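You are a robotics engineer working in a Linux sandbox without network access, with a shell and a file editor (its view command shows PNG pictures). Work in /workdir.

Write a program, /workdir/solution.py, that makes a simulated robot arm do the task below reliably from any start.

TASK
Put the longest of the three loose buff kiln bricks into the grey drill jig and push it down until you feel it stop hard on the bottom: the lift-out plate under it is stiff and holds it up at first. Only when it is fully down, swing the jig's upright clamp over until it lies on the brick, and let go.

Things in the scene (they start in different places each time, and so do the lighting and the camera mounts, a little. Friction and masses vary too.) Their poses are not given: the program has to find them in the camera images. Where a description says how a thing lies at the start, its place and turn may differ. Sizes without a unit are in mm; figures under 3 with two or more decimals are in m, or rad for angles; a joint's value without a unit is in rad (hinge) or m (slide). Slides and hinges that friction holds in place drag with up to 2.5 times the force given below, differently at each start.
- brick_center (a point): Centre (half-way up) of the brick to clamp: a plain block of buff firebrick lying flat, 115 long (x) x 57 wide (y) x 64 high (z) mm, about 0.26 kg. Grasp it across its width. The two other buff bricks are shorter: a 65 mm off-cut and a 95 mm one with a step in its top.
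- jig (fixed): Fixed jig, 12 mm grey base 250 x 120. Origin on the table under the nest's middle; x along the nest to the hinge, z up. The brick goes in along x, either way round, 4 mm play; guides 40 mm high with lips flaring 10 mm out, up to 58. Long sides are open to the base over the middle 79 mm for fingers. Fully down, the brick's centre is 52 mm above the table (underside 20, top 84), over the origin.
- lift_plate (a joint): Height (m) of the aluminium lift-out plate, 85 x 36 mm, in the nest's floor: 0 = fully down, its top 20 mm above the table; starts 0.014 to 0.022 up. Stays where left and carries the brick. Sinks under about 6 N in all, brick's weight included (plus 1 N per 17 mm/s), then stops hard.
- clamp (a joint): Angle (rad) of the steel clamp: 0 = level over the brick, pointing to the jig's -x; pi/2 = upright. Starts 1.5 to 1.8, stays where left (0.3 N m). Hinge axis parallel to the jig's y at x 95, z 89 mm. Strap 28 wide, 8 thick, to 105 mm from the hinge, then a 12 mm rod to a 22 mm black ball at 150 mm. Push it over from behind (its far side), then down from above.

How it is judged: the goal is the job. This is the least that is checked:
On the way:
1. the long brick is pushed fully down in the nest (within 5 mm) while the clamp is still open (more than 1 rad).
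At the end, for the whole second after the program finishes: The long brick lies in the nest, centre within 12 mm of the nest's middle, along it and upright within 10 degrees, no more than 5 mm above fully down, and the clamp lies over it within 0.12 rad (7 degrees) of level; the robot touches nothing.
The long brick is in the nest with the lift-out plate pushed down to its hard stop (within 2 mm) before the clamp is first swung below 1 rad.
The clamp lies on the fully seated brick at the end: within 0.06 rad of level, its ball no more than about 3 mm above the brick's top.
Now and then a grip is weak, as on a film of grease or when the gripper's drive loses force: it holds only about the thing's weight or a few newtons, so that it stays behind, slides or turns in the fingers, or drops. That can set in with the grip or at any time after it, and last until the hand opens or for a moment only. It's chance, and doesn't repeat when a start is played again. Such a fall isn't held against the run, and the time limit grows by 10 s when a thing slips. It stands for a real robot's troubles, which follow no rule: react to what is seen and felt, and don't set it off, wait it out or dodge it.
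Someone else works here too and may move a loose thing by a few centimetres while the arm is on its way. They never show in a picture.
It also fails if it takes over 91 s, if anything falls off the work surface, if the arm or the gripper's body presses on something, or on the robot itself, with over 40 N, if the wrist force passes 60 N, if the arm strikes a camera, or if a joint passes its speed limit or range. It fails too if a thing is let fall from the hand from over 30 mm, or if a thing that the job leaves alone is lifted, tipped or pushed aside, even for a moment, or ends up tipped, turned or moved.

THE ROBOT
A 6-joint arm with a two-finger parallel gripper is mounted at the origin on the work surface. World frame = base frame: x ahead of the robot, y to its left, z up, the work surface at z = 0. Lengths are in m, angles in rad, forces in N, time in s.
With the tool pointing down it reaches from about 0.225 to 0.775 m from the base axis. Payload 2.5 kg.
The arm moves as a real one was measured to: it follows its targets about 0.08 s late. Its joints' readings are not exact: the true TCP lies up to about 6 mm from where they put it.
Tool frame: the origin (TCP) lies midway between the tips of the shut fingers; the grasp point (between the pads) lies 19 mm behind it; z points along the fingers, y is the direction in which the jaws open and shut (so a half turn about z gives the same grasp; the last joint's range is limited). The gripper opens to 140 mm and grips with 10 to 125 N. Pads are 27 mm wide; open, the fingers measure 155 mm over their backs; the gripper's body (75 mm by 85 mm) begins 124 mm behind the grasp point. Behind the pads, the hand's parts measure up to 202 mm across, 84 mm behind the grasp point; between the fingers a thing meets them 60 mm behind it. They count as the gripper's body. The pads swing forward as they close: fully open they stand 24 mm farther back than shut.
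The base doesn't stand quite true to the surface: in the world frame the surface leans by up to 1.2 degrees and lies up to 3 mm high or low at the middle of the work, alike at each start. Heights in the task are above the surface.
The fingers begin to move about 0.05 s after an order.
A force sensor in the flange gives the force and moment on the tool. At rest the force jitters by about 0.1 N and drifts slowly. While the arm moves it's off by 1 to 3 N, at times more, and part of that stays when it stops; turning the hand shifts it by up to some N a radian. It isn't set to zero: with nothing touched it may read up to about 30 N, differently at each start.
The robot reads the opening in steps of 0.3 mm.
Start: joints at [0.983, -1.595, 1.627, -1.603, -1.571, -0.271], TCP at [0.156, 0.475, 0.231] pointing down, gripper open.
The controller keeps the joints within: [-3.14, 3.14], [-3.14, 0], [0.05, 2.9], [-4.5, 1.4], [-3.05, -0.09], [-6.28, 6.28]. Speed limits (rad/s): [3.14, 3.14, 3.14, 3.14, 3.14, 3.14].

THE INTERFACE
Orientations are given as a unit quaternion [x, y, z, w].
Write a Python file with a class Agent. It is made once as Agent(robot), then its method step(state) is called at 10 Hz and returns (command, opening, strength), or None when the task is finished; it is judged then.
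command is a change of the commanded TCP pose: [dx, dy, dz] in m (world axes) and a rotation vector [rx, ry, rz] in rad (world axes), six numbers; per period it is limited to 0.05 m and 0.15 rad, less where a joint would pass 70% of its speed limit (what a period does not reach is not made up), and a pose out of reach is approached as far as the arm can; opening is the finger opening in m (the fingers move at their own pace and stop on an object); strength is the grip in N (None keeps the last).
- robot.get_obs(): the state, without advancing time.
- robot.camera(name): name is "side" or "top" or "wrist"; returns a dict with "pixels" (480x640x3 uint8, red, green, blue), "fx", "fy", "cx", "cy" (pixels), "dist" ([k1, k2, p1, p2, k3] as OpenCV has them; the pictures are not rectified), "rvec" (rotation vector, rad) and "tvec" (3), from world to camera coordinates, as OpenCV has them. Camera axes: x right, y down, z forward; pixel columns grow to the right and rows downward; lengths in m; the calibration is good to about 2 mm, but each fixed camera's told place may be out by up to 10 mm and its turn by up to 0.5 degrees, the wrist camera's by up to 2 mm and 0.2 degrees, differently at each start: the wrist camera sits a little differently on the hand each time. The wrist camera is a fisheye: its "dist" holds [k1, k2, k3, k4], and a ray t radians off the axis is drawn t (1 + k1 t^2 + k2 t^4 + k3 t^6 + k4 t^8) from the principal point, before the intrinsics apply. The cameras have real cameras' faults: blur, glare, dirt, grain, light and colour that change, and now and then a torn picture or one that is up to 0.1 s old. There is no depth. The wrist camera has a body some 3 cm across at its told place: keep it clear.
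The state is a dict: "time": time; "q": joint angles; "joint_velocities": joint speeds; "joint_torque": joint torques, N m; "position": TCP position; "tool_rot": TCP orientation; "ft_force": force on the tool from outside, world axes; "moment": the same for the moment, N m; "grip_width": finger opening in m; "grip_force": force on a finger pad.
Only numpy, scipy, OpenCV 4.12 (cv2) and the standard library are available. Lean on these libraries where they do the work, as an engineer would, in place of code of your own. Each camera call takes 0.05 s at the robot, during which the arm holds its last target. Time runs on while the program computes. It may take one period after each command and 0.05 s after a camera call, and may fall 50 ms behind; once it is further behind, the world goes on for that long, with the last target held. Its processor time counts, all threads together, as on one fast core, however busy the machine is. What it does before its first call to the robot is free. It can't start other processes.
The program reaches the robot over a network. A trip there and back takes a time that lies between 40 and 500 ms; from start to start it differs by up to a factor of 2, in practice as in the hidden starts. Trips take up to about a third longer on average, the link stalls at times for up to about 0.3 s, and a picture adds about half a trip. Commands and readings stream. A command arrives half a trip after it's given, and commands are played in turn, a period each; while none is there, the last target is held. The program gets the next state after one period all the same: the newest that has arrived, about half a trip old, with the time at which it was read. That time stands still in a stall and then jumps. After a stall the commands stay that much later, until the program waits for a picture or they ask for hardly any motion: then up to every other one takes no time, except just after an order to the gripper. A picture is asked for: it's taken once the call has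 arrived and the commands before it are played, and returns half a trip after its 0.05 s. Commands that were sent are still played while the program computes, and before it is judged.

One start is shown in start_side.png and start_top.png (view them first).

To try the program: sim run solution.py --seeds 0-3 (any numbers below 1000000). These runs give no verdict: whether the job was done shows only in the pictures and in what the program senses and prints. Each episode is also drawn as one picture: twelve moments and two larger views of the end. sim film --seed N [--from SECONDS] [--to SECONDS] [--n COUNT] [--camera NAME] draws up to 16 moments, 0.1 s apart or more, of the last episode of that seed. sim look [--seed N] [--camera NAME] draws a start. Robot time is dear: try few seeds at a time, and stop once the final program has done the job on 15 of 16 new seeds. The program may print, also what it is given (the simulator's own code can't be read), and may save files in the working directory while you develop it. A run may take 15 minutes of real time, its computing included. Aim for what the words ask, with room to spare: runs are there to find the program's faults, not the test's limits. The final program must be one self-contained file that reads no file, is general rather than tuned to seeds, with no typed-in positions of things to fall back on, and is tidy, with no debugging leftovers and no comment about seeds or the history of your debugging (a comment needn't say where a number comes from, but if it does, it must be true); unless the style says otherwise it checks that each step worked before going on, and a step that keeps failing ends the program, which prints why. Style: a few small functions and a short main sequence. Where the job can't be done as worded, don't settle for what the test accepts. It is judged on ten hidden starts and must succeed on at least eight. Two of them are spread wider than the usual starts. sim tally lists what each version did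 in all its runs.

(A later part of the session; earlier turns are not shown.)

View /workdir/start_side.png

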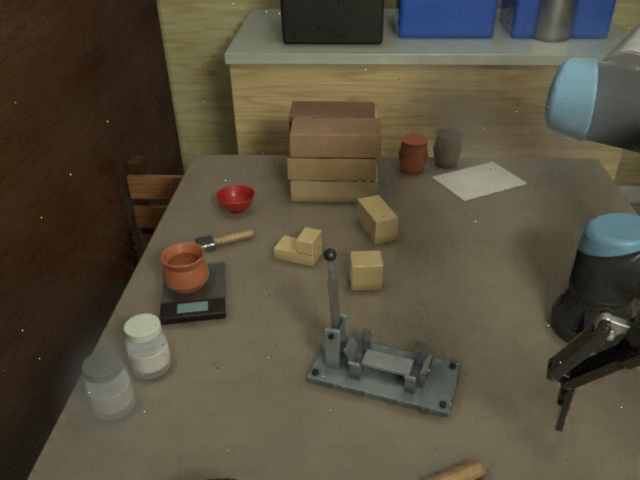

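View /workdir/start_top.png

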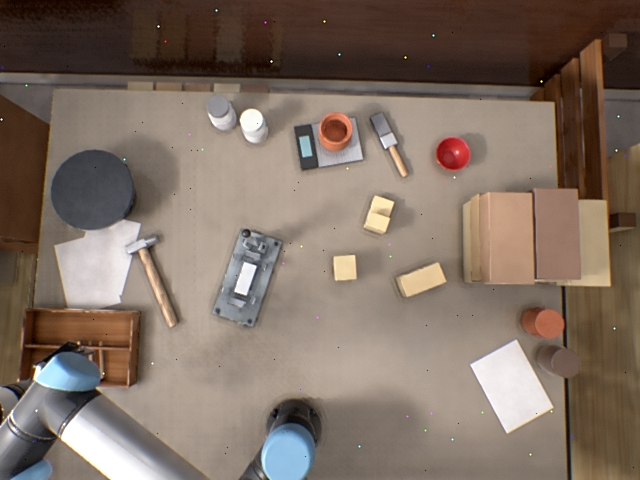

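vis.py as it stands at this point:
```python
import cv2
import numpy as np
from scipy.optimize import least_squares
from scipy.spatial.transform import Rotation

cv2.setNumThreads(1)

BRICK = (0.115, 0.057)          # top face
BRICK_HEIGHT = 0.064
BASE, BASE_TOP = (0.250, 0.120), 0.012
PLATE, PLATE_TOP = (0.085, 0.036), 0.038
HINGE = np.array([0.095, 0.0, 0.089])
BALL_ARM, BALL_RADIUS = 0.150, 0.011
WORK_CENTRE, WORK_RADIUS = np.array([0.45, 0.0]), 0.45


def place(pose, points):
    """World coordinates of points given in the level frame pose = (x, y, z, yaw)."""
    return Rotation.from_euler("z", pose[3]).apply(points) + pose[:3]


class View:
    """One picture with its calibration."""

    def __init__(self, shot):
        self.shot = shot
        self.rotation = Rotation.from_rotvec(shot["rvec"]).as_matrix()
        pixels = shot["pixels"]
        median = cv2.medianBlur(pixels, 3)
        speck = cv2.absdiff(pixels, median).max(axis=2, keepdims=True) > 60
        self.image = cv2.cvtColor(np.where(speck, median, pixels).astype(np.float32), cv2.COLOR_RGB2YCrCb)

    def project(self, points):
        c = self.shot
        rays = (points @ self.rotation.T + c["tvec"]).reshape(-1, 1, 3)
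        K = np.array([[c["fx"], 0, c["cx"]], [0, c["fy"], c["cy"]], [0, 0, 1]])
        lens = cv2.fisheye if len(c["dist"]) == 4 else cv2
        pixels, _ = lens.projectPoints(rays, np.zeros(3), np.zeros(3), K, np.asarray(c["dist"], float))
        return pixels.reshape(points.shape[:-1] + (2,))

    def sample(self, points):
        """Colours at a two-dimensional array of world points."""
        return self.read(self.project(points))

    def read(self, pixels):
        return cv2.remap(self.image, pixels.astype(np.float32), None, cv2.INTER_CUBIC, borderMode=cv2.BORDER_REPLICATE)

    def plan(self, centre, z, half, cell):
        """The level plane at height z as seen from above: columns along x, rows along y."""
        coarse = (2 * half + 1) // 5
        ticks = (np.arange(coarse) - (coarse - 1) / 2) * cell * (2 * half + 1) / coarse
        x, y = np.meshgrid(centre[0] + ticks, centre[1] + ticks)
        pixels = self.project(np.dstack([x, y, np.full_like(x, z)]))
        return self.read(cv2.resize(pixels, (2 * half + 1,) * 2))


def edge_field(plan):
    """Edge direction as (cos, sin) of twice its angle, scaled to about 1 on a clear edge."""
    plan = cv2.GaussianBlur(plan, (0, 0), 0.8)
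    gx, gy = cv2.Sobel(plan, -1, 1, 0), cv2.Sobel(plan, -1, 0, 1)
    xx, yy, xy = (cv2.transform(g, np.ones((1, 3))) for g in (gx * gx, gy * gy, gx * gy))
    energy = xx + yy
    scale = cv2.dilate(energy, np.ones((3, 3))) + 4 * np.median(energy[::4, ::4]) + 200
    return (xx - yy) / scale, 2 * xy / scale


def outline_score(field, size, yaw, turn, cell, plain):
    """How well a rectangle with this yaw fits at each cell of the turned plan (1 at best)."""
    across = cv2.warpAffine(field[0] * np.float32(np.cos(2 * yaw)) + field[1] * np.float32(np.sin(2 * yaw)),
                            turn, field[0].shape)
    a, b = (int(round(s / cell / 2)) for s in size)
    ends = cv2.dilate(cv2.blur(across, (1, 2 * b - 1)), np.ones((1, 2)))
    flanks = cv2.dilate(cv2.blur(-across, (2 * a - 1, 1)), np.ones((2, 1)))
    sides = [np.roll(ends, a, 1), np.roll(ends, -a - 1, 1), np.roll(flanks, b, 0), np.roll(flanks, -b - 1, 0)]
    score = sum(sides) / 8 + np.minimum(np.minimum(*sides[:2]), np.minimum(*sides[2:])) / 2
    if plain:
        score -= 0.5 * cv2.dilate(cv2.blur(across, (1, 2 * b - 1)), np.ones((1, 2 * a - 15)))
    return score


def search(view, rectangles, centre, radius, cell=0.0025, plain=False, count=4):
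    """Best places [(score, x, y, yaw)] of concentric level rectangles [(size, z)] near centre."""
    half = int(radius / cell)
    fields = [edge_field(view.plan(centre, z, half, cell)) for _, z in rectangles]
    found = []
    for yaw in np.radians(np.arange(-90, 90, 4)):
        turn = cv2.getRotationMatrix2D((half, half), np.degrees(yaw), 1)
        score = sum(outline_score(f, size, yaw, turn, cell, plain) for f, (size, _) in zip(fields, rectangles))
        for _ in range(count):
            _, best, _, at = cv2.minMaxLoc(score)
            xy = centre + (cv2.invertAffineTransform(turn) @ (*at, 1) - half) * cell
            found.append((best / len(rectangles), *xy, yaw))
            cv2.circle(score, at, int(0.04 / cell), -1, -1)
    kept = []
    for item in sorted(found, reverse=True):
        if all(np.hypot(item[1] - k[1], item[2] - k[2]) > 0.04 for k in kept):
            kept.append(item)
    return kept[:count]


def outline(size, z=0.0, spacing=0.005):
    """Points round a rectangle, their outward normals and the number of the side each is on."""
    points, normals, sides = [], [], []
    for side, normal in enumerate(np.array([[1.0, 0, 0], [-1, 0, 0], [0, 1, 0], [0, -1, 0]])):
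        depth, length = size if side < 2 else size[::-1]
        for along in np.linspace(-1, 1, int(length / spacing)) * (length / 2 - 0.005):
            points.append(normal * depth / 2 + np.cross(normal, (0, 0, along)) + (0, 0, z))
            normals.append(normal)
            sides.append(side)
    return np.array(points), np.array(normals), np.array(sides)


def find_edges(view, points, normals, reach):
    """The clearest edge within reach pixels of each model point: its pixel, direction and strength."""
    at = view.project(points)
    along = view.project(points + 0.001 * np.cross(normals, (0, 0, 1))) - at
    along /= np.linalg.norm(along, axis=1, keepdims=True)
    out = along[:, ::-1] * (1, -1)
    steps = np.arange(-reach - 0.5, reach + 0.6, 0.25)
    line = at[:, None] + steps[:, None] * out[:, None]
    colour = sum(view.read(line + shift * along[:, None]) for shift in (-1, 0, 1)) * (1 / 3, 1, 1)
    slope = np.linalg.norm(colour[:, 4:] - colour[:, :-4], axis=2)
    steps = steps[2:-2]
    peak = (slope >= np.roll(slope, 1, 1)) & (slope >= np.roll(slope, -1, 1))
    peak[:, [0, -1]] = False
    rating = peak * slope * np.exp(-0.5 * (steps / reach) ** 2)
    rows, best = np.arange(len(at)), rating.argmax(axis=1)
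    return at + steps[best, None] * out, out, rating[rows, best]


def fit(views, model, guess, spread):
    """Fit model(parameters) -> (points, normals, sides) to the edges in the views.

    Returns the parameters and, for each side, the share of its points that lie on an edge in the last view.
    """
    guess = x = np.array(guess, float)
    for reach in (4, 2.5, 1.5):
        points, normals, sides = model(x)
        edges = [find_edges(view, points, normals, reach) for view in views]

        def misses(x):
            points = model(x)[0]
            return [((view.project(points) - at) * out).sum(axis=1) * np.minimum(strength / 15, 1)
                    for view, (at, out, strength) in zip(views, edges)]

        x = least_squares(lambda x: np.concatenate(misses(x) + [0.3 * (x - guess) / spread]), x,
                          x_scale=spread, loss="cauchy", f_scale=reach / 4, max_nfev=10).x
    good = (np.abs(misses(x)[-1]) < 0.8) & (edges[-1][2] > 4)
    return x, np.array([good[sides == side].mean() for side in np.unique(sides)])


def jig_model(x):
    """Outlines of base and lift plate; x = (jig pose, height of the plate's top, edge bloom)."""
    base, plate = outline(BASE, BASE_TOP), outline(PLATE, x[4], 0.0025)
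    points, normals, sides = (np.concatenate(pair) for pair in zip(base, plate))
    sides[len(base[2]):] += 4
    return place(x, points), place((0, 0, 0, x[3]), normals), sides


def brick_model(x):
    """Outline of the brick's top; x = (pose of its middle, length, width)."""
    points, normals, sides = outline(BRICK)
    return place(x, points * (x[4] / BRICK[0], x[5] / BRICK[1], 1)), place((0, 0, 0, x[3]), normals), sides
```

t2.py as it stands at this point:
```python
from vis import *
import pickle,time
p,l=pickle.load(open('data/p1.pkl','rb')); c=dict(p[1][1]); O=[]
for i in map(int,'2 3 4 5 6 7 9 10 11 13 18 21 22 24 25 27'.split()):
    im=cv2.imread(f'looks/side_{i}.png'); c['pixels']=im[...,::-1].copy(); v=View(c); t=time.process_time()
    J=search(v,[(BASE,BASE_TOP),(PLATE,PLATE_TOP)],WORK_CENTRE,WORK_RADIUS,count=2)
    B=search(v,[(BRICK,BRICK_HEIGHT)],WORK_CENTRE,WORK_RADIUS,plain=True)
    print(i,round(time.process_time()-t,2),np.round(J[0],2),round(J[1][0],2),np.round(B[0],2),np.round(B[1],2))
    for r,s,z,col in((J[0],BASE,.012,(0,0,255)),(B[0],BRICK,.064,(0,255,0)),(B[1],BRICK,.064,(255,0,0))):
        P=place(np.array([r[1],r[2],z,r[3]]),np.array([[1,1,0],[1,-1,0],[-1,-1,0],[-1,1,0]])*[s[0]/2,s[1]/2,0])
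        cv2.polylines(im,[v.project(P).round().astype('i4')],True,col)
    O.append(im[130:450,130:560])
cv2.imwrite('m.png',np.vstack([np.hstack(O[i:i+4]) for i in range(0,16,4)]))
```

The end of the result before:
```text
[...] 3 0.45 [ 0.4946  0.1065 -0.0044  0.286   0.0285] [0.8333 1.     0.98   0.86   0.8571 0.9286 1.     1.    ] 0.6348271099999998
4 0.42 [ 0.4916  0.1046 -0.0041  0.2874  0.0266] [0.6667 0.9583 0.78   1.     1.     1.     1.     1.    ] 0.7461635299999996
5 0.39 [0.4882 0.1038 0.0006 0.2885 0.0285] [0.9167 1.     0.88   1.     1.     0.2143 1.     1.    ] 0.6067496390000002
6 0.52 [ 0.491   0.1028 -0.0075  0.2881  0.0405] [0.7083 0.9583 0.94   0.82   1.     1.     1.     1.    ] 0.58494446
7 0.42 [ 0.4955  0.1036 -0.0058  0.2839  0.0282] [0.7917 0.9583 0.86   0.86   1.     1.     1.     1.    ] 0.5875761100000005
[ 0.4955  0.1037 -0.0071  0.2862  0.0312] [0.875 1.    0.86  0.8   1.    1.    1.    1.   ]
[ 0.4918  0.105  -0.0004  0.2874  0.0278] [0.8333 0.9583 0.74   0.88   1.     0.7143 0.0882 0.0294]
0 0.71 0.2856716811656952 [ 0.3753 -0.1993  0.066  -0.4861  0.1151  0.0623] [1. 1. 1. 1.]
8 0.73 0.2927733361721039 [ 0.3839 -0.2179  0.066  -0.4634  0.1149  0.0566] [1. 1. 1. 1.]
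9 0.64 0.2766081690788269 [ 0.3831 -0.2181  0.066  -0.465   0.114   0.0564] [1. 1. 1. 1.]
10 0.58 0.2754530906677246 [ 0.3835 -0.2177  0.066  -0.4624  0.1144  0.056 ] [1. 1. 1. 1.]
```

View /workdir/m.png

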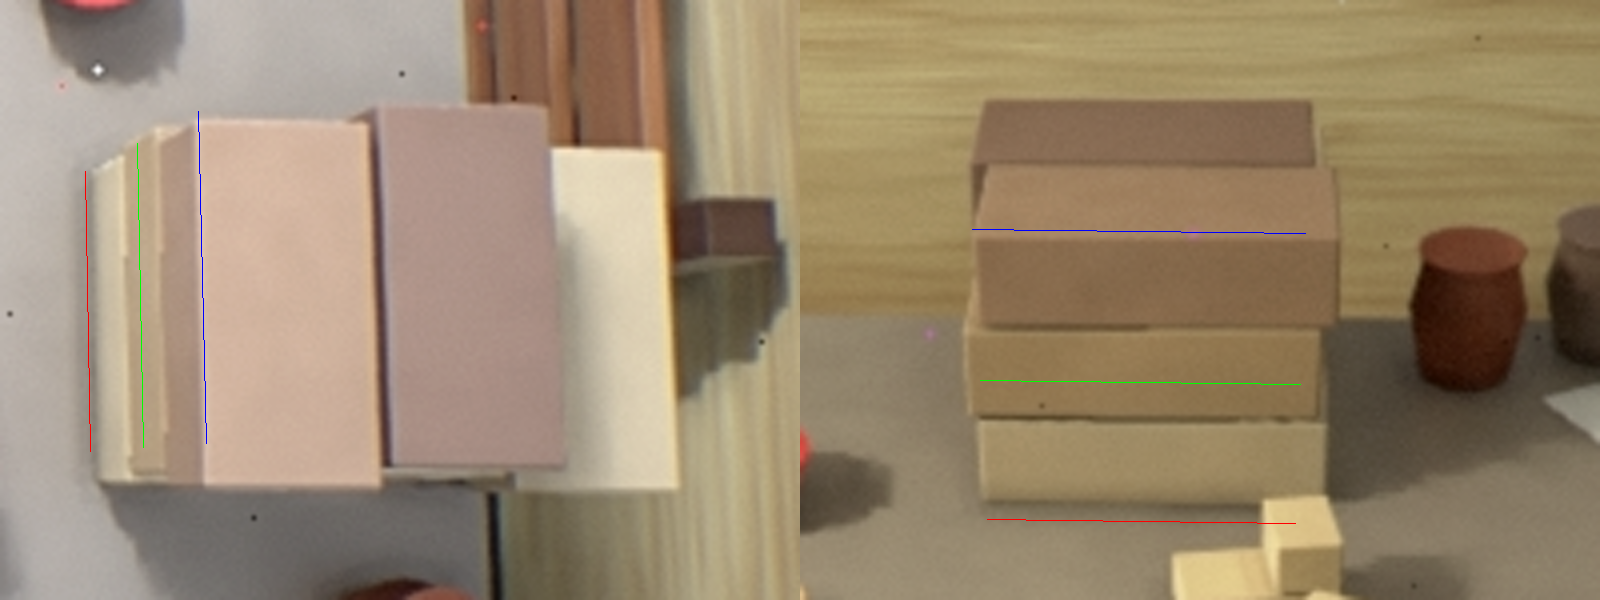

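```bash
cd /workdir; cat > t4.py <<'E'
from vis import *
import pickle,time
np.set_printoptions(precision=4,suppress=True,linewidth=200)
p,l=pickle.load(open('data/p1.pkl','rb')); V=[View(c) for n,c,s in p][2:8]
RT=[Rotation.from_quat(s['tool_rot']).as_matrix() for n,c,s in p][2:8]
def model(x,i):
    P=[];N=[]
    for size,z,sc,off,sp in((BASE,.012,x[10:12],x[14],.005),(PLATE,x[4],x[12:14],0,.0025)):
        a,b,c=outline(size,z,sp); a=a+b*np.r_[sc,0]+[off,0,0]; P.append(a);N.append(b)
    R=Rotation.from_rotvec([x[5],x[6],0])*Rotation.from_euler('z',x[3])
    return R.apply(np.vstack(P))+x[:3]+RT[i]@x[7:10],R.apply(np.vstack(N))
x=np.r_[.492,.105,0,.287,.036,np.zeros(10)];g=x.copy()
sp=np.r_[.01,.01,.01,.05,.01,.02,.02,.003,.003,1e-5,[.002]*4,.005]
for reach in (3,2,1.5,1.5):
    E=[find_edges(v,*model(x,i),reach) for i,v in enumerate(V)]
    f=lambda x:np.concatenate([((v.project(model(x,i)[0])-e[0])*e[1]).sum(1) for i,(v,e) in enumerate(zip(V,E))]+[.3*(x-g)/sp])
    x=least_squares(f,x,x_scale=sp,loss='cauchy',f_scale=.4).x; print(x,np.median(abs(f(x))))
O=[]
for i,v in enumerate(V):
    im=cv2.resize(v.shot['pixels'][100:290,230:450,::-1],None,fx=3,fy=3,interpolation=cv2.INTER_CUBIC)
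    for q,col in((v.project(model(x,i)[0]),(0,0,255)),(E[i][0],(0,255,0))):
        for u in ((q-(230,100)+.5)*3-.5).round().astype(int):
            if 0<=u[1]<570 and u[0]<660: im[u[1],u[0]]=col
    O.append(im)
cv2.imwrite('m.png',np.vstack([np.hstack(O[:3]),np.hstack(O[3:])]))
E
python3 t4.py
```

View /workdir/m.png

```text
[ 0.4913  0.1045  0.0001  0.2862  0.0295 -0.0042  0.0198 -0.0001 -0.0016  0.     -0.0004 -0.0006  0.0013 -0.      0.004 ] 0.3088987441278058
[ 0.4908  0.104  -0.0029  0.285   0.0331 -0.0152  0.0172 -0.0002 -0.0017  0.      0.0008 -0.0005  0.001  -0.0001  0.0055] 0.25344182189919967
[ 0.4911  0.1039 -0.0043  0.2863  0.0348 -0.0174  0.0053 -0.0003 -0.0018  0.      0.0009 -0.0005  0.0008 -0.0001  0.0053] 0.24158747012093573
[ 0.4912  0.1038 -0.0052  0.2865  0.0357 -0.0191  0.0027 -0.0003 -0.0018  0.      0.0011 -0.0004  0.0008 -0.0001  0.0053] 0.24101250620260267
```

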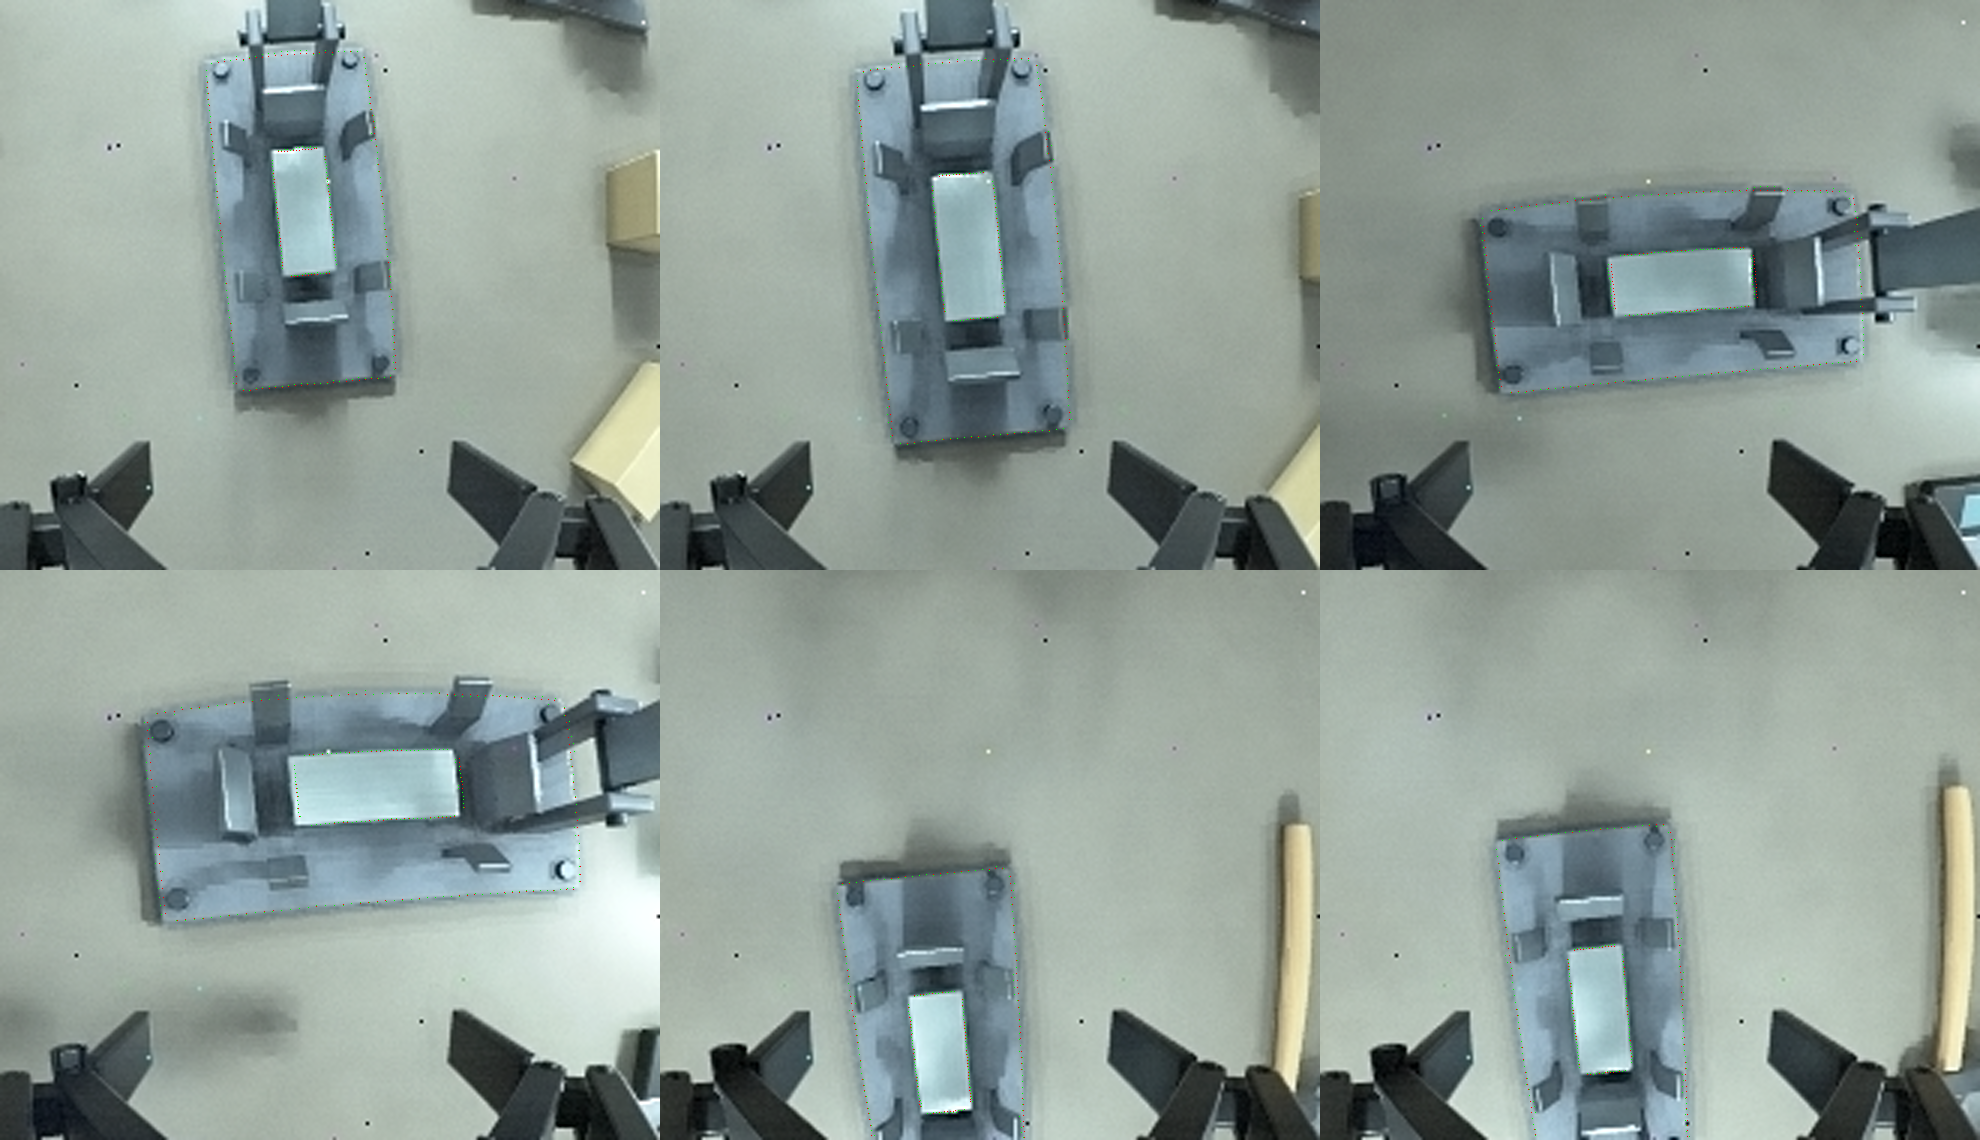

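```bash
cd /workdir; cat > solution.py <<'E'
"""Seat the long kiln brick in the drill jig, then swing the clamp down onto it.

Things are found as rectangles in the fixed cameras and measured with the wrist camera.
A pose is (x, y, z, yaw, pitch, roll). Steps that move the arm are generators of commands.
"""
import cv2
import numpy as np
from scipy.optimize import least_squares
from scipy.spatial.transform import Rotation

cv2.setNumThreads(1)

# Brick and jig (m). Jig heights are above the table.
BRICK, BRICK_HEIGHT = (0.115, 0.057), 0.064
BASE, BASE_TOP = (0.250, 0.120), 0.012
BASE_SHIFT = 0.005              # base's middle from the nest's, measured in wrist pictures
PLATE, PLATE_TOP = (0.085, 0.036), 0.038
NEST_FLOOR, LIP_TOP = 0.020, 0.058
HINGE = np.array([0.095, 0.0, 0.089])
BALL_ARM, BALL_RADIUS, STRAP_HALF = 0.150, 0.011, 0.004

# Robot.
PERIOD = 0.1
SEARCH_CENTRE, SEARCH_HALF, REACH = np.array([0.45, 0.0]), 0.45, (0.25, 0.75)
PAD_HALF = 0.0135
GRIP_FORCE, GRIP_DEPTH = 60.0, 0.044        # depth: TCP below the brick's top
LOOK_OPENING, GRASP_OPENING = 0.095, 0.072
TRAVEL_HEIGHT = 0.112
LEAD = 0.002                    # how far a press may run ahead of the arm, which gives about 17 N/mm
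HARD_STOP = 24.0                # N, well above the lift plate's drag


class Failure(Exception):
    """The job cannot go on."""


# ---------------------------------------------------------------- geometry

def turn(pose):
    return Rotation.from_euler("ZYX", pose[3:6])


def place(pose, points):
    """World coordinates of points given in the frame of a pose."""
    return turn(pose).apply(points) + pose[:3]


def local(pose, point):
    return turn(pose).inv().apply(point - pose[:3])


def heading(yaw):
    return np.array([np.cos(yaw), np.sin(yaw), 0.0])


def up(height):
    return np.array([0.0, 0.0, height])


def nearest(yaw, wanted, period=np.pi):
    """The angle equivalent to yaw that is closest to the wanted one."""
    return yaw + period * np.round((wanted - yaw) / period)


def on_clamp(angle, radius, above=0.0):
    """A point along the clamp, in the jig's frame."""
    c, s = np.cos(angle), np.sin(angle)
    return HINGE + (above * s - radius * c, 0.0, above * c + radius * s)


# ---------------------------------------------------------------- vision

class View:
    """One picture with its calibration."""

    def __init__(self, shot):
        self.shot = shot
        self.rotation = Rotation.from_rotvec(shot["rvec"]).as_matrix()
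        pixels = shot["pixels"]
        median = cv2.medianBlur(pixels, 3)
        speck = cv2.absdiff(pixels, median).max(axis=2, keepdims=True) > 60
        self.image = cv2.cvtColor(np.where(speck, median, pixels).astype(np.float32), cv2.COLOR_RGB2YCrCb)

    def project(self, points):
        c = self.shot
        rays = (points @ self.rotation.T + c["tvec"]).reshape(-1, 1, 3)
        matrix = np.array([[c["fx"], 0, c["cx"]], [0, c["fy"], c["cy"]], [0, 0, 1]])
        lens = cv2.fisheye if len(c["dist"]) == 4 else cv2
        pixels, _ = lens.projectPoints(rays, np.zeros(3), np.zeros(3), matrix, np.asarray(c["dist"], float))
        return pixels.reshape(points.shape[:-1] + (2,))

    def read(self, pixels):
        """Luma and chroma at a two-dimensional array of pixel positions."""
        return cv2.remap(self.image, pixels.astype(np.float32), None, cv2.INTER_CUBIC,
                         borderMode=cv2.BORDER_REPLICATE)

    def plan(self, centre, z, half, cell):
        """The level plane at height z as seen from above: columns along x, rows along y."""
        cells = 2 * half + 1
        knots = cells // 5
        ticks = (np.arange(knots) - (knots - 1) / 2) * cell * cells / knots
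        x, y = np.meshgrid(centre[0] + ticks, centre[1] + ticks)
        return self.read(cv2.resize(self.project(np.dstack([x, y, np.full_like(x, z)])), (cells, cells)))


def edge_field(plan):
    """Edge direction as (cos, sin) of twice its angle, scaled to about 1 on a clear edge."""
    plan = cv2.GaussianBlur(plan, (0, 0), 0.8)
    gx, gy = cv2.Sobel(plan, -1, 1, 0), cv2.Sobel(plan, -1, 0, 1)
    xx, yy, xy = (cv2.transform(g, np.ones((1, 3))) for g in (gx * gx, gy * gy, gx * gy))
    energy = xx + yy
    scale = cv2.dilate(energy, np.ones((3, 3))) + 4 * np.median(energy[::4, ::4]) + 200
    return (xx - yy) / scale, 2 * xy / scale


def outline_score(field, size, yaw, warp, cell, plain):
    """How well a rectangle with this yaw fits at each cell of the turned plan (1 at best)."""
    across = cv2.addWeighted(field[0], np.cos(2 * yaw), field[1], np.sin(2 * yaw), 0)
    across = cv2.warpAffine(across, warp, across.shape)
    a, b = (round(s / cell / 2) for s in size)
    ends = cv2.dilate(cv2.blur(across, (1, 2 * b - 1)), np.ones((1, 2)))
    flanks = cv2.dilate(cv2.blur(-across, (2 * a - 1, 1)), np.ones((2, 1)))
    sides = [np.roll(ends, a, 1), np.roll(ends, -a - 1, 1), np.roll(flanks, b, 0), np.roll(flanks, -b - 1, 0)]
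    score = np.mean(sides, axis=0) / 2 + np.min(sides, axis=0) / 2
    if plain:                   # an edge across the inside marks the stepped brick
        score -= cv2.dilate(ends, np.ones((1, 2 * a - 17))) / 2
    return score


def search(view, rectangles, centre, radius, plain=False, count=4, cell=0.0025):
    """The best places [(score, pose)] within reach for concentric level rectangles [(size, z)]."""
    half = int(radius / cell)
    fields = [edge_field(view.plan(centre, z, half, cell)) for _, z in rectangles]
    found = []
    for yaw in np.radians(np.arange(-90, 90, 4)):
        warp = cv2.getRotationMatrix2D((half, half), np.degrees(yaw), 1)
        score = sum(outline_score(f, size, yaw, warp, cell, plain) for f, (size, _) in zip(fields, rectangles))
        for _ in range(count):
            _, best, _, at = cv2.minMaxLoc(score)
            xy = centre[:2] + (cv2.invertAffineTransform(warp) @ (*at, 1) - half) * cell
            if REACH[0] < np.hypot(*xy) < REACH[1]:
                found.append((best / len(rectangles), np.array([*xy, rectangles[0][1], yaw, 0, 0])))
            cv2.circle(score, at, int(0.04 / cell), -1, -1)
    kept = []
    for score, pose in sorted(found, key=lambda item: -item[0]):
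        if all(np.linalg.norm(pose[:2] - other[:2]) > 0.04 for _, other in kept):
            kept.append((score, pose))
    return kept[:count]


def outline(size, centre, spacing):
    """Points round a level rectangle, their outward normals and the side each is on (+x, -x, +y, -y)."""
    points, normals, sides = [], [], []
    for side, (nx, ny) in enumerate([(1, 0), (-1, 0), (0, 1), (0, -1)]):
        depth, length = size if nx else size[::-1]
        for along in np.linspace(-1, 1, int(length / spacing)) * (length / 2 - 0.005):
            points.append((nx * depth / 2 + ny * along, ny * depth / 2 + nx * along, 0.0))
            normals.append((nx, ny, 0.0))
            sides.append(side)
    return np.array(points) + centre, np.array(normals), np.array(sides)


BRICK_EDGES = outline(BRICK, (0, 0, 0), 0.004)
BASE_EDGES = outline(BASE, (BASE_SHIFT, 0, BASE_TOP), 0.008)
PLATE_EDGES = outline(PLATE, (0, 0, 0), 0.0025)


def brick_model(x):
    """Outline of the brick's top; x = (its pose, bloom of the edges, extra width)."""
    points, normals, sides = BRICK_EDGES
    return place(x, points + normals * (x[6], x[6] + x[7] / 2, 0)), turn(x).apply(normals), sides


def jig_model(x):
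    """Outlines of base and lift plate; x = (the jig's pose, bloom of the plate's edges, its height)."""
    plate = PLATE_EDGES[0] + PLATE_EDGES[1] * x[6] + up(x[7])
    normals = turn(x).apply(np.vstack([BASE_EDGES[1], PLATE_EDGES[1]]))
    return place(x, np.vstack([BASE_EDGES[0], plate])), normals, np.r_[BASE_EDGES[2], PLATE_EDGES[2] + 4]


def find_edges(view, points, normals, reach):
    """The clearest edge within reach pixels of each model point: its pixel, normal and strength."""
    at = view.project(points)
    along = view.project(points + np.cross(normals, up(0.001))) - at
    along /= np.linalg.norm(along, axis=1, keepdims=True)
    across = along[:, ::-1] * (1, -1)
    steps = np.arange(-reach - 0.5, reach + 0.6, 0.25)
    line = at[:, None] + steps[:, None] * across[:, None]
    colour = sum(view.read(line + shift * along[:, None]) for shift in (-1, 0, 1)) * (1 / 3, 1, 1)
    slope, steps = np.linalg.norm(colour[:, 4:] - colour[:, :-4], axis=2), steps[2:-2]
    peak = (slope >= np.roll(slope, 1, 1)) & (slope >= np.roll(slope, -1, 1))
    peak[:, [0, -1]] = False
    rating = peak * slope * np.exp(-0.5 * (steps / reach) ** 2)
    return at + steps[rating.argmax(axis=1), None] * across, across, rating.max(axis=1)


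def fit(views, model, guess, spread):
    """Fit a model's outline to the edges in the views, within about spread of the guess.

    Returns the parameters and, for each side, the share of it that lies on an edge in the last view.
    """
    x = guess
    for reach in (4, 2.5, 1.5):
        points, normals, sides = model(x)
        edges = [find_edges(view, points, normals, reach) for view in views]

        def misses(x):
            points = model(x)[0]
            return [((view.project(points) - at) * across).sum(axis=1) * np.minimum(strength / 15, 1)
                    for view, (at, across, strength) in zip(views, edges)]

        x = least_squares(lambda x: np.concatenate(misses(x) + [np.tile((x - guess) / spread / 4, 9)]), x,
                          x_scale=spread, loss="cauchy", f_scale=reach / 4, max_nfev=6).x
    on_edge = (np.abs(misses(x)[-1]) < 0.8) & (edges[-1][2] > 4)
    return x, np.array([on_edge[sides == side].mean() for side in np.unique(sides)])


def ball_contrast(view, jig):
    """How clearly a dark ball shows anywhere the upright clamp could hold it (0 to 1)."""
    spots = view.project(place(jig, [on_clamp(a, BALL_ARM) for a in np.linspace(1.5, 1.8, 5)]))
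    size = np.linalg.norm(view.project(place(jig, on_clamp(1.5, BALL_ARM) + (BALL_RADIUS, 0, 0))) - spots[0])
    luma = cv2.blur(view.image[..., 0], (round(size),) * 2) + 10
    ring = cv2.getStructuringElement(cv2.MORPH_ELLIPSE, (2 * round(1.5 * size) + 1,) * 2)
    darkness = 1 - luma / cv2.morphologyEx(luma, cv2.MORPH_CLOSE, ring)
    near = np.zeros(luma.shape, np.uint8)
    cv2.polylines(near, [spots.round().astype(np.int32)], False, 1, round(4 * size))
    return darkness[near > 0].max(initial=0)


def jig_candidates(views):
    """Likely jig poses, best first: a good outline, seen by both cameras, with a ball at the hinge end."""
    found = [search(v, [(BASE, BASE_TOP), (PLATE, PLATE_TOP)], SEARCH_CENTRE, SEARCH_HALF, count=2) for v in views]
    rated = []
    for own, others in (found, found[::-1]):
        for score, pose in own:
            twins = [(s, p) for s, p in others if np.linalg.norm(p[:2] - pose[:2]) < 0.05]
            xy = np.mean([pose[:2]] + [p[:2] for _, p in twins], axis=0)
            for yaw in (pose[3], pose[3] - np.copysign(np.pi, pose[3])):
                jig = np.array([*xy, 0, yaw, 0, 0])
                balls = sum(ball_contrast(view, jig) for view in views)
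                rated.append((1.1 * score + sum(s for s, _ in twins) + balls / 2, jig))
    return [jig for _, jig in sorted(rated, key=lambda item: -item[0])]


def is_buff(view, pose):
    """Whether a brick-sized patch is bright and not blue, unlike shadows and the jig."""
    points, normals, _ = BRICK_EDGES
    inside, around = (np.median(view.read(view.project(place(pose, p)[None]))[0], axis=0)
                      for p in (0.6 * points, points + 0.02 * normals))
    return inside[0] > 0.95 * around[0] and (inside[2] < around[2] or inside[0] > 235)


def brick_candidates(view, centre, radius, top=BRICK_HEIGHT):
    found = search(view, [(BRICK, top)], centre, radius, plain=True)
    return [(score, pose) for score, pose in found if score > 0.2 and is_buff(view, pose)]


def measure_brick(view, rough):
    """The long brick's top near a rough pose, or None if what is there has another outline."""
    spread = np.array([0.02, 0.02, 0.01, 0.2, 0.002, 0.002, 0.001, 0.0002])
    brick, support = fit([view], brick_model, np.r_[rough[:6], 0, 0], spread)
    return brick if support.min() > 0.5 and support.mean() > 0.75 and abs(brick[6]) < 0.002 else None


# ---------------------------------------------------------------- arm

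class Arm:
    """Keeps the commanded pose of the downward-pointing hand and streams changes to it."""

    def __init__(self, robot):
        self.robot = robot
        self.state = robot.get_obs()
        self.opening, self.yaw = 0.14, 0.0
        self.adopt()

    def adopt(self):
        """Take the measured pose as the commanded one; only valid at rest with nothing touched."""
        self.position = np.array(self.state["position"])
        x_axis = Rotation.from_quat(self.state["tool_rot"]).apply((1, 0, 0))
        self.yaw = nearest(np.arctan2(x_axis[1], x_axis[0]), self.yaw, 2 * np.pi)

    def send(self, shift=(0.0, 0.0, 0.0), spin=0.0):
        self.position = self.position + shift
        self.yaw += spin
        return np.array([*shift, 0.0, 0.0, spin]), self.opening, GRIP_FORCE

    def wait(self, periods):
        for _ in range(periods):
            yield self.send()

    def move(self, target, yaw=None, speed=0.3):
        """A smooth straight move; speed is its peak."""
        shift, spin = target - self.position, 0.0 if yaw is None else yaw - self.yaw
        length = np.linalg.norm(shift)
        seconds = max(1.5 * length / speed, 1.5 * abs(spin) / 1.3, np.sqrt(6 * length / 1.2))
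        u = np.linspace(0, 1, int(seconds / PERIOD) + 2)
        for part in np.diff(u * u * (3 - 2 * u)):
            yield self.send(shift * part, spin * part)

    def settle(self):
        """Wait until the readings show the arm at its target."""
        for _ in range(25):
            yield self.send()
            if np.linalg.norm(self.state["position"] - self.position) < 0.0003:
                return
        self.adopt()

    def look(self):
        """A wrist picture taken at rest."""
        yield from self.wait(3)
        return View(self.robot.camera("wrist"))

    def grip(self, opening):
        """Order an opening and wait until the fingers have stopped; returns their width."""
        self.opening = opening
        start, widths = self.state["grip_width"], {}
        for count in range(30):
            yield self.send()
            width = widths[self.state["time"]] = self.state["grip_width"]
            recent = list(widths.values())[-3:]
            begun = abs(width - start) > 0.002 or count > 12
            if abs(width - opening) < 0.002 or begun and len(recent) == 3 and np.ptp(recent) < 0.0005:
                break
        return width

    def press(self, floor, force, lead=LEAD):
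        """Feel downward, yielding sideways. Returns the height where force is met, or None at the floor.

        The command stays within lead of the last reading, which bounds the force whatever the link's delay.
        """
        yield from self.settle()
        rest = np.array(self.state["ft_force"])
        for _ in range(250):
            felt, z = self.state["ft_force"] - rest, self.state["position"][2]
            if felt[2] > force:
                yield self.send(up(z - self.position[2]))
                return z
            if z < floor + 0.0003:
                return None
            sideways = np.sign(felt[:2]) * np.clip(np.abs(felt[:2]) - 3, 0, 20) * 1.2e-5
            down = np.clip(self.position[2] - (z - lead), 0.00004, 0.0008)
            yield self.send((*sideways, -down))
        raise Failure("the arm does not follow a press")


# ---------------------------------------------------------------- the job

def travel(arm, jig, target, yaw, speed=0.3):
    """Move at travel height, entering and leaving the jig sideways so that the hand misses the clamp."""
    here, there = local(jig, arm.position), local(jig, target)
    leaving, entering = abs(here[1]) < 0.1, abs(there[1]) < 0.1
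    if leaving != entering:
        side = np.sign((there if leaving else here)[1])
        gate = place(jig, (-0.02, 0.14 * side, 0))
        gate[2] = max(arm.position[2], target[2])
        yield from arm.move(gate, None if leaving else yaw, speed)
    yield from arm.move(target, yaw, speed)


def locate_jig(arm, fixed):
    """Measure the jig with the wrist camera, the hand turned as it will be for the insertion."""
    spread = np.array([0.02, 0.02, 0.01, 0.1, 0.015, 0.015, 0.001, 0.003])
    rough = jig_candidates(fixed)[0]
    for _ in range(3):
        yield from arm.move(place(rough, (-0.045, 0.025, 0.13)), rough[3] + np.pi)
        far = yield from arm.look()
        found = search(far, [(BASE, BASE_TOP), (PLATE, PLATE_TOP)], rough, 0.22, count=1)
        if not found or found[0][0] < 0.2:
            continue
        guess = np.array([*found[0][1][:2], 0, nearest(found[0][1][3], rough[3]), 0, 0, 0, PLATE_TOP])
        guess[[0, 1, 3]] = fit([far], jig_model, guess, spread)[0][[0, 1, 3]]
        yield from arm.move(place(guess, up(0.08)), guess[3] + np.pi)
        near = yield from arm.look()
        jig, support = fit([far, near], jig_model, guess, spread)
        print("jig", jig.round(4), support.round(2))
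        if support[4:].mean() > 0.7 and support[1:4].mean() > 0.5:
            return np.r_[jig[:4], 0, 0]
    raise Failure("the jig could not be measured")


def hand_yaw(jig, brick):
    """The grasp's yaw, with the wrist camera toward the open middle of the table."""
    inward = jig[:2] / 2 - brick[:2]
    wanted = nearest(np.arctan2(inward[1], inward[0]), jig[3] + np.pi, 2 * np.pi)
    return nearest(brick[3], wanted)


def locate_brick(arm, jig, candidates):
    """Hover over the candidates in turn until the long brick is measured right under the camera."""
    arm.opening = LOOK_OPENING
    for rough in candidates[:4]:
        for _ in range(3):
            yaw = hand_yaw(jig, rough)
            hover = np.r_[rough[:2], TRAVEL_HEIGHT] - 0.025 * heading(yaw)
            yield from travel(arm, jig, hover, yaw)
            view = yield from arm.look()
            seen = brick_candidates(view, rough, 0.2)
            print("seen", [(round(s, 2), p.round(3)) for s, p in seen])
            if not seen:
                continue
            brick = measure_brick(view, seen[0][1])
            print("brick", brick)
            close = np.linalg.norm(seen[0][1][:2] - rough[:2]) < 0.03
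            if brick is not None and close:
                return brick
            rough = seen[0][1]
    raise Failure("the long brick was not found")


def pick(arm, jig, brick):
    """Grasp the brick across its width and lift it. Returns whether the fingers closed on it."""
    top = brick[:3]
    arm.opening = GRASP_OPENING
    yield from arm.move(top + up(0.003), hand_yaw(jig, brick))
    held = (yield from arm.press(top[2] - 0.012, 8, lead=0.0025)) is None
    if held:
        yield from arm.move(top - up(GRIP_DEPTH), speed=0.1)
        width = yield from arm.grip(0.0)
        print("width", width)
        held = abs(width - BRICK[1]) < 0.003
        if not held:
            yield from arm.grip(GRASP_OPENING)
    yield from arm.move(np.r_[arm.position[:2], top[2] - BRICK_HEIGHT + TRAVEL_HEIGHT], speed=0.2)
    return held


def brick_in_hand(arm):
    """Where the middle of the held brick's top lies from the TCP, or None if it has slipped."""
    view = yield from arm.look()
    guess = np.r_[arm.position + up(GRIP_DEPTH), arm.yaw, 0, 0, 0, 0]
    spread = np.array([0.005, 0.005, 0.01, 0.005, 0.05, 0.002, 0.0005, 0.0002])
    brick, support = fit([view], brick_model, guess, spread)
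    print("in hand", local(guess, brick[:3]).round(4), (brick - guess)[3:].round(4), support.round(2))
    return brick[:3] - arm.position


def insert(arm, jig, offset):
    """Lower the held brick into the nest, push it to the stop and let go."""
    under = BRICK_HEIGHT - GRIP_DEPTH
    centre = jig[:3] - offset * (1, 1, 0)
    yield from arm.move(centre + up(LIP_TOP + under + 0.006), speed=0.1)
    z = yield from arm.press(jig[2] + NEST_FLOOR + under - 0.008, HARD_STOP)
    print("insert", z and z - jig[2], arm.position - centre)
    yield from arm.grip(GRASP_OPENING + 0.01)
    yield from arm.move(place(jig, up(TRAVEL_HEIGHT)))


def seat(arm, jig):
    """Press on the brick with the shut fingertips. Returns the height of its top at the hard stop."""
    seated = jig[2] + NEST_FLOOR + BRICK_HEIGHT
    yield from arm.grip(0.0)
    yield from arm.move(np.r_[jig[:2], seated + 0.007])
    top = yield from arm.press(seated - 0.01, HARD_STOP)
    print("seat", top - seated)
    return top


def close_clamp(arm, jig, brick_top):
    """Push the clamp over from behind and press it down. Returns its angle from level."""
    jig = np.r_[jig[:2], brick_top - NEST_FLOOR - BRICK_HEIGHT, jig[3:]]
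    radius, pad = 0.09, np.array([PAD_HALF, 0, 0])
    for point in ((0, 0, 0.2), (0.03, 0, 0.272), (0.168, 0, 0.272), (0.168, 0, 0.215)):
        yield from arm.move(place(jig, point))
    angles = np.arange(1.45, 0.13, -0.065)
    arc = [on_clamp(a, np.interp(a, (0.9, 1.45), (radius, 0.128)), STRAP_HALF) + pad for a in angles]
    yield from arm.move(place(jig, arc[0]), speed=0.12)
    for point in arc[1:]:
        yield arm.send(place(jig, point) - arm.position)
    level = jig[2] + HINGE[2] + STRAP_HALF
    yield from arm.move(arm.position + up(0.002))
    z = yield from arm.press(level - 0.003, 17)
    yield from arm.move(arm.position + up(0.05))
    return None if z is None else (z - level) / radius


def job(arm):
    fixed = [View(arm.robot.camera(name)) for name in ("top", "side")]
    jig = yield from locate_jig(arm, fixed)
    seen = sorted((c for v in fixed for c in brick_candidates(v, SEARCH_CENTRE, SEARCH_HALF)), key=lambda c: -c[0])
    brick = yield from locate_brick(arm, jig, [pose for _, pose in seen])
    if not (yield from pick(arm, jig, brick)):
        raise Failure("pick")
    yield from brick_in_hand(arm)
    yield from travel(arm, jig, place(jig, up(TRAVEL_HEIGHT)), jig[3] + np.pi, 0.22)
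    offset = yield from brick_in_hand(arm)
    yield from insert(arm, jig, offset)
    view = yield from arm.look()
    b = measure_brick(view, np.r_[place(jig, up(0.084)), jig[3:]])
    print("in nest", b is not None and (local(jig, b[:3]), b[3] - jig[3]))
    top = yield from seat(arm, jig)
    print("clamp", (yield from close_clamp(arm, jig, top)))
    yield from arm.look()


class Agent:
    def __init__(self, robot):
        self.arm = Arm(robot)
        self.commands = job(self.arm)

    def step(self, state):
        self.arm.state = state
        try:
            return next(self.commands, None)
        except Failure as reason:
            print("Stopped:", reason)
            return None
E
cat > tail.py <<'E'

import pickle, builtins, hashlib, traceback
np.set_printoptions(precision=4, suppress=True, linewidth=200)
_A = Agent
class _R:
    def __init__(s, r): s.r = r; s.pics = []
    def get_obs(s): return s.r.get_obs()
    def camera(s, n):
        c = s.r.camera(n); s.pics.append((n, c, s.r.get_obs())); return c
_T = [0]
def print(*a): builtins.print("%.1f" % _T[0], *a)
class Agent(_A):
    def __init__(s, robot):
        s.rr = _R(robot); s.log = []; super().__init__(s.rr)
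    def step(s, st):
        _T[0] = st['time']
        try: c = super().step(st)
        except Exception: print(traceback.format_exc()); c = None
        s.log.append((st, c, s.arm.position.copy()))
        if c is None or len(s.log) % 400 == 0 and st['time'] > 80 or 88 < st['time'] < 88.15:
            n = 'data/r_' + hashlib.md5(s.rr.pics[0][1]['tvec'].tobytes()).hexdigest()[:4] + '.pkl'
            pickle.dump((s.rr.pics, s.log), open(n, 'wb')); print(n)
        return c
E
cat > run.sh <<'E'
cat solution.py tail.py > dbg.py; sim run dbg.py --seeds $1
E
cat > t5.py <<'E'
from solution import *
import pickle,time
np.set_printoptions(precision=3,suppress=True,linewidth=200)
p,l=pickle.load(open('data/p1.pkl','rb'))
for i in map(int,'2 3 4 5 6 7 9 10 11 13 18 21 22 24 25 27'.split()):
    V=[View(dict(p[k][1],pixels=cv2.imread(f'looks/{n}_{i}.png')[...,::-1].copy())) for k,n in enumerate(('top','side'))]
    t=time.process_time(); j=jig_candidates(V)[0]; t=time.process_time()-t
    print(i,j[[0,1,3]],np.array([ball_contrast(v,j+[0,0,0,a,0,0]) for a in (0,np.pi) for v in V]),round(t,2),[[(round(s,2),q[:2]) for s,q in brick_candidates(v,SEARCH_CENTRE,SEARCH_HALF)] for v in V])
E
python3 t5.py
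```

```text
2 [ 0.469  0.109 -0.244] [0.655 0.612 0.364 0.135] 0.42 [[(0.49, array([ 0.443, -0.322])), (0.22, array([0.238, 0.45 ]))], [(0.67, array([ 0.411, -0.284])), (0.36, array([ 0.434, -0.012]))]]
3 [0.522 0.146 0.035] [0.617 0.467 0.461 0.163] 0.44 [[(0.73, array([ 0.504, -0.155])), (0.35, array([0.53 , 0.148])), (0.32, array([ 0.43 , -0.383]))], [(0.46, array([ 0.48 , -0.211])), (0.39, array([ 0.384, -0.23 ])), (0.31, array([0.514, 0.153]))]]
4 [ 0.516  0.238 -0.244] [0.66  0.42  0.401 0.034] 0.39 [[(0.65, array([ 0.397, -0.193]))], [(0.46, array([ 0.368, -0.229])), (0.28, array([0.395, 0.45 ]))]]
5 [ 0.486  0.119 -0.105] [0.628 0.608 0.337 0.311] 0.43 [[(0.79, array([ 0.488, -0.161]))], [(0.67, array([ 0.485, -0.178]))]]
6 [ 0.53   0.124 -0.105] [0.645 0.516 0.495 0.3  ] 0.41 [[(0.54, array([ 0.405, -0.271])), (0.42, array([0.525, 0.132]))], [(0.65, array([ 0.393, -0.335])), (0.36, array([ 0.411, -0.034])), (0.35, array([0.531, 0.127]))]]
7 [ 0.53   0.091 -0.175] [0.66  0.469 0.342 0.218] 0.42 [[(0.73, array([ 0.522, -0.348])), (0.33, array([0.525, 0.078]))], [(0.33, array([0.528, 0.113])), (0.31, array([ 0.672, -0.239]))]]
9 [0.487 0.169 0.105] [0.615 0.455 0.41  0.259] 0.43 [[(0.65, array([ 0.486, -0.111])), (0.27, array([0.268, 0.45 ]))], [(0.69, array([ 0.474, -0.128])), (0.51, array([ 0.476, -0.068]))]]
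10 [ 0.41   0.035 -0.175] [0.638 0.434 0.299 0.011] 0.4 [[(0.58, array([ 0.47 , -0.346])), (0.38, array([0.416, 0.006])), (0.31, array([0.493, 0.441]))], [(0.58, array([ 0.417, -0.323])), (0.25, array([ 0.588, -0.155]))]]
11 [ 0.424  0.253 -0.314] [0.089 0.477 0.312 0.011] 0.4 [[(0.45, array([ 0.653, -0.342])), (0.36, array([0.25 , 0.443])), (0.33, array([ 0.456, -0.269]))], [(0.56, array([ 0.6  , -0.313])), (0.3, array([ 0.377, -0.22 ]))]]
13 [ 0.508  0.216 -0.175] [0.565 0.629 0.295 0.01 ] 0.39 [[(0.73, array([ 0.55 , -0.211])), (0.31, array([0.22, 0.45]))], [(0.63, array([ 0.521, -0.249]))]]
18 [ 0.477  0.148 -0.314] [0.654 0.549 0.342 0.345] 0.37 [[(0.56, array([ 0.596, -0.176])), (0.32, array([0.402, 0.151]))], [(0.39, array([ 0.548, -0.162]))]]
21 [ 0.504  0.143 -0.314] [0.692 0.529 0.26  0.229] 0.39 [[(0.79, array([ 0.632, -0.211])), (0.26, array([0.512, 0.144]))], [(0.61, array([ 0.579, -0.227]))]]
22 [0.529 0.091 0.105] [0.627 0.488 0.312 0.191] 0.37 [[(0.63, array([ 0.456, -0.283]))], [(0.67, array([ 0.413, -0.251]))]]
24 [ 0.46   0.207 -0.035] [0.734 0.492 0.45  0.018] 0.41 [[(0.79, array([ 0.492, -0.223])), (0.28, array([0.45, 0.21]))], [(0.63, array([ 0.488, -0.276])), (0.37, array([ 0.611, -0.134])), (0.34, array([0.471, 0.229]))]]
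25 [ 0.479  0.141 -0.105] [0.624 0.595 0.402 0.414] 0.38 [[(0.69, array([ 0.487, -0.244])), (0.34, array([0.145, 0.45 ])), (0.31, array([0.233, 0.45 ]))], [(0.54, array([ 0.428, -0.272])), (0.33, array([ 0.371, -0.06 ]))]]
27 [ 0.39   0.188 -0.105] [0.625 0.536 0.36  0.033] 0.38 [[(0.69, array([ 0.563, -0.026])), (0.37, array([0.4  , 0.166]))], [(0.49, array([0.378, 0.213])), (0.39, array([ 0.539, -0.042]))]]
```

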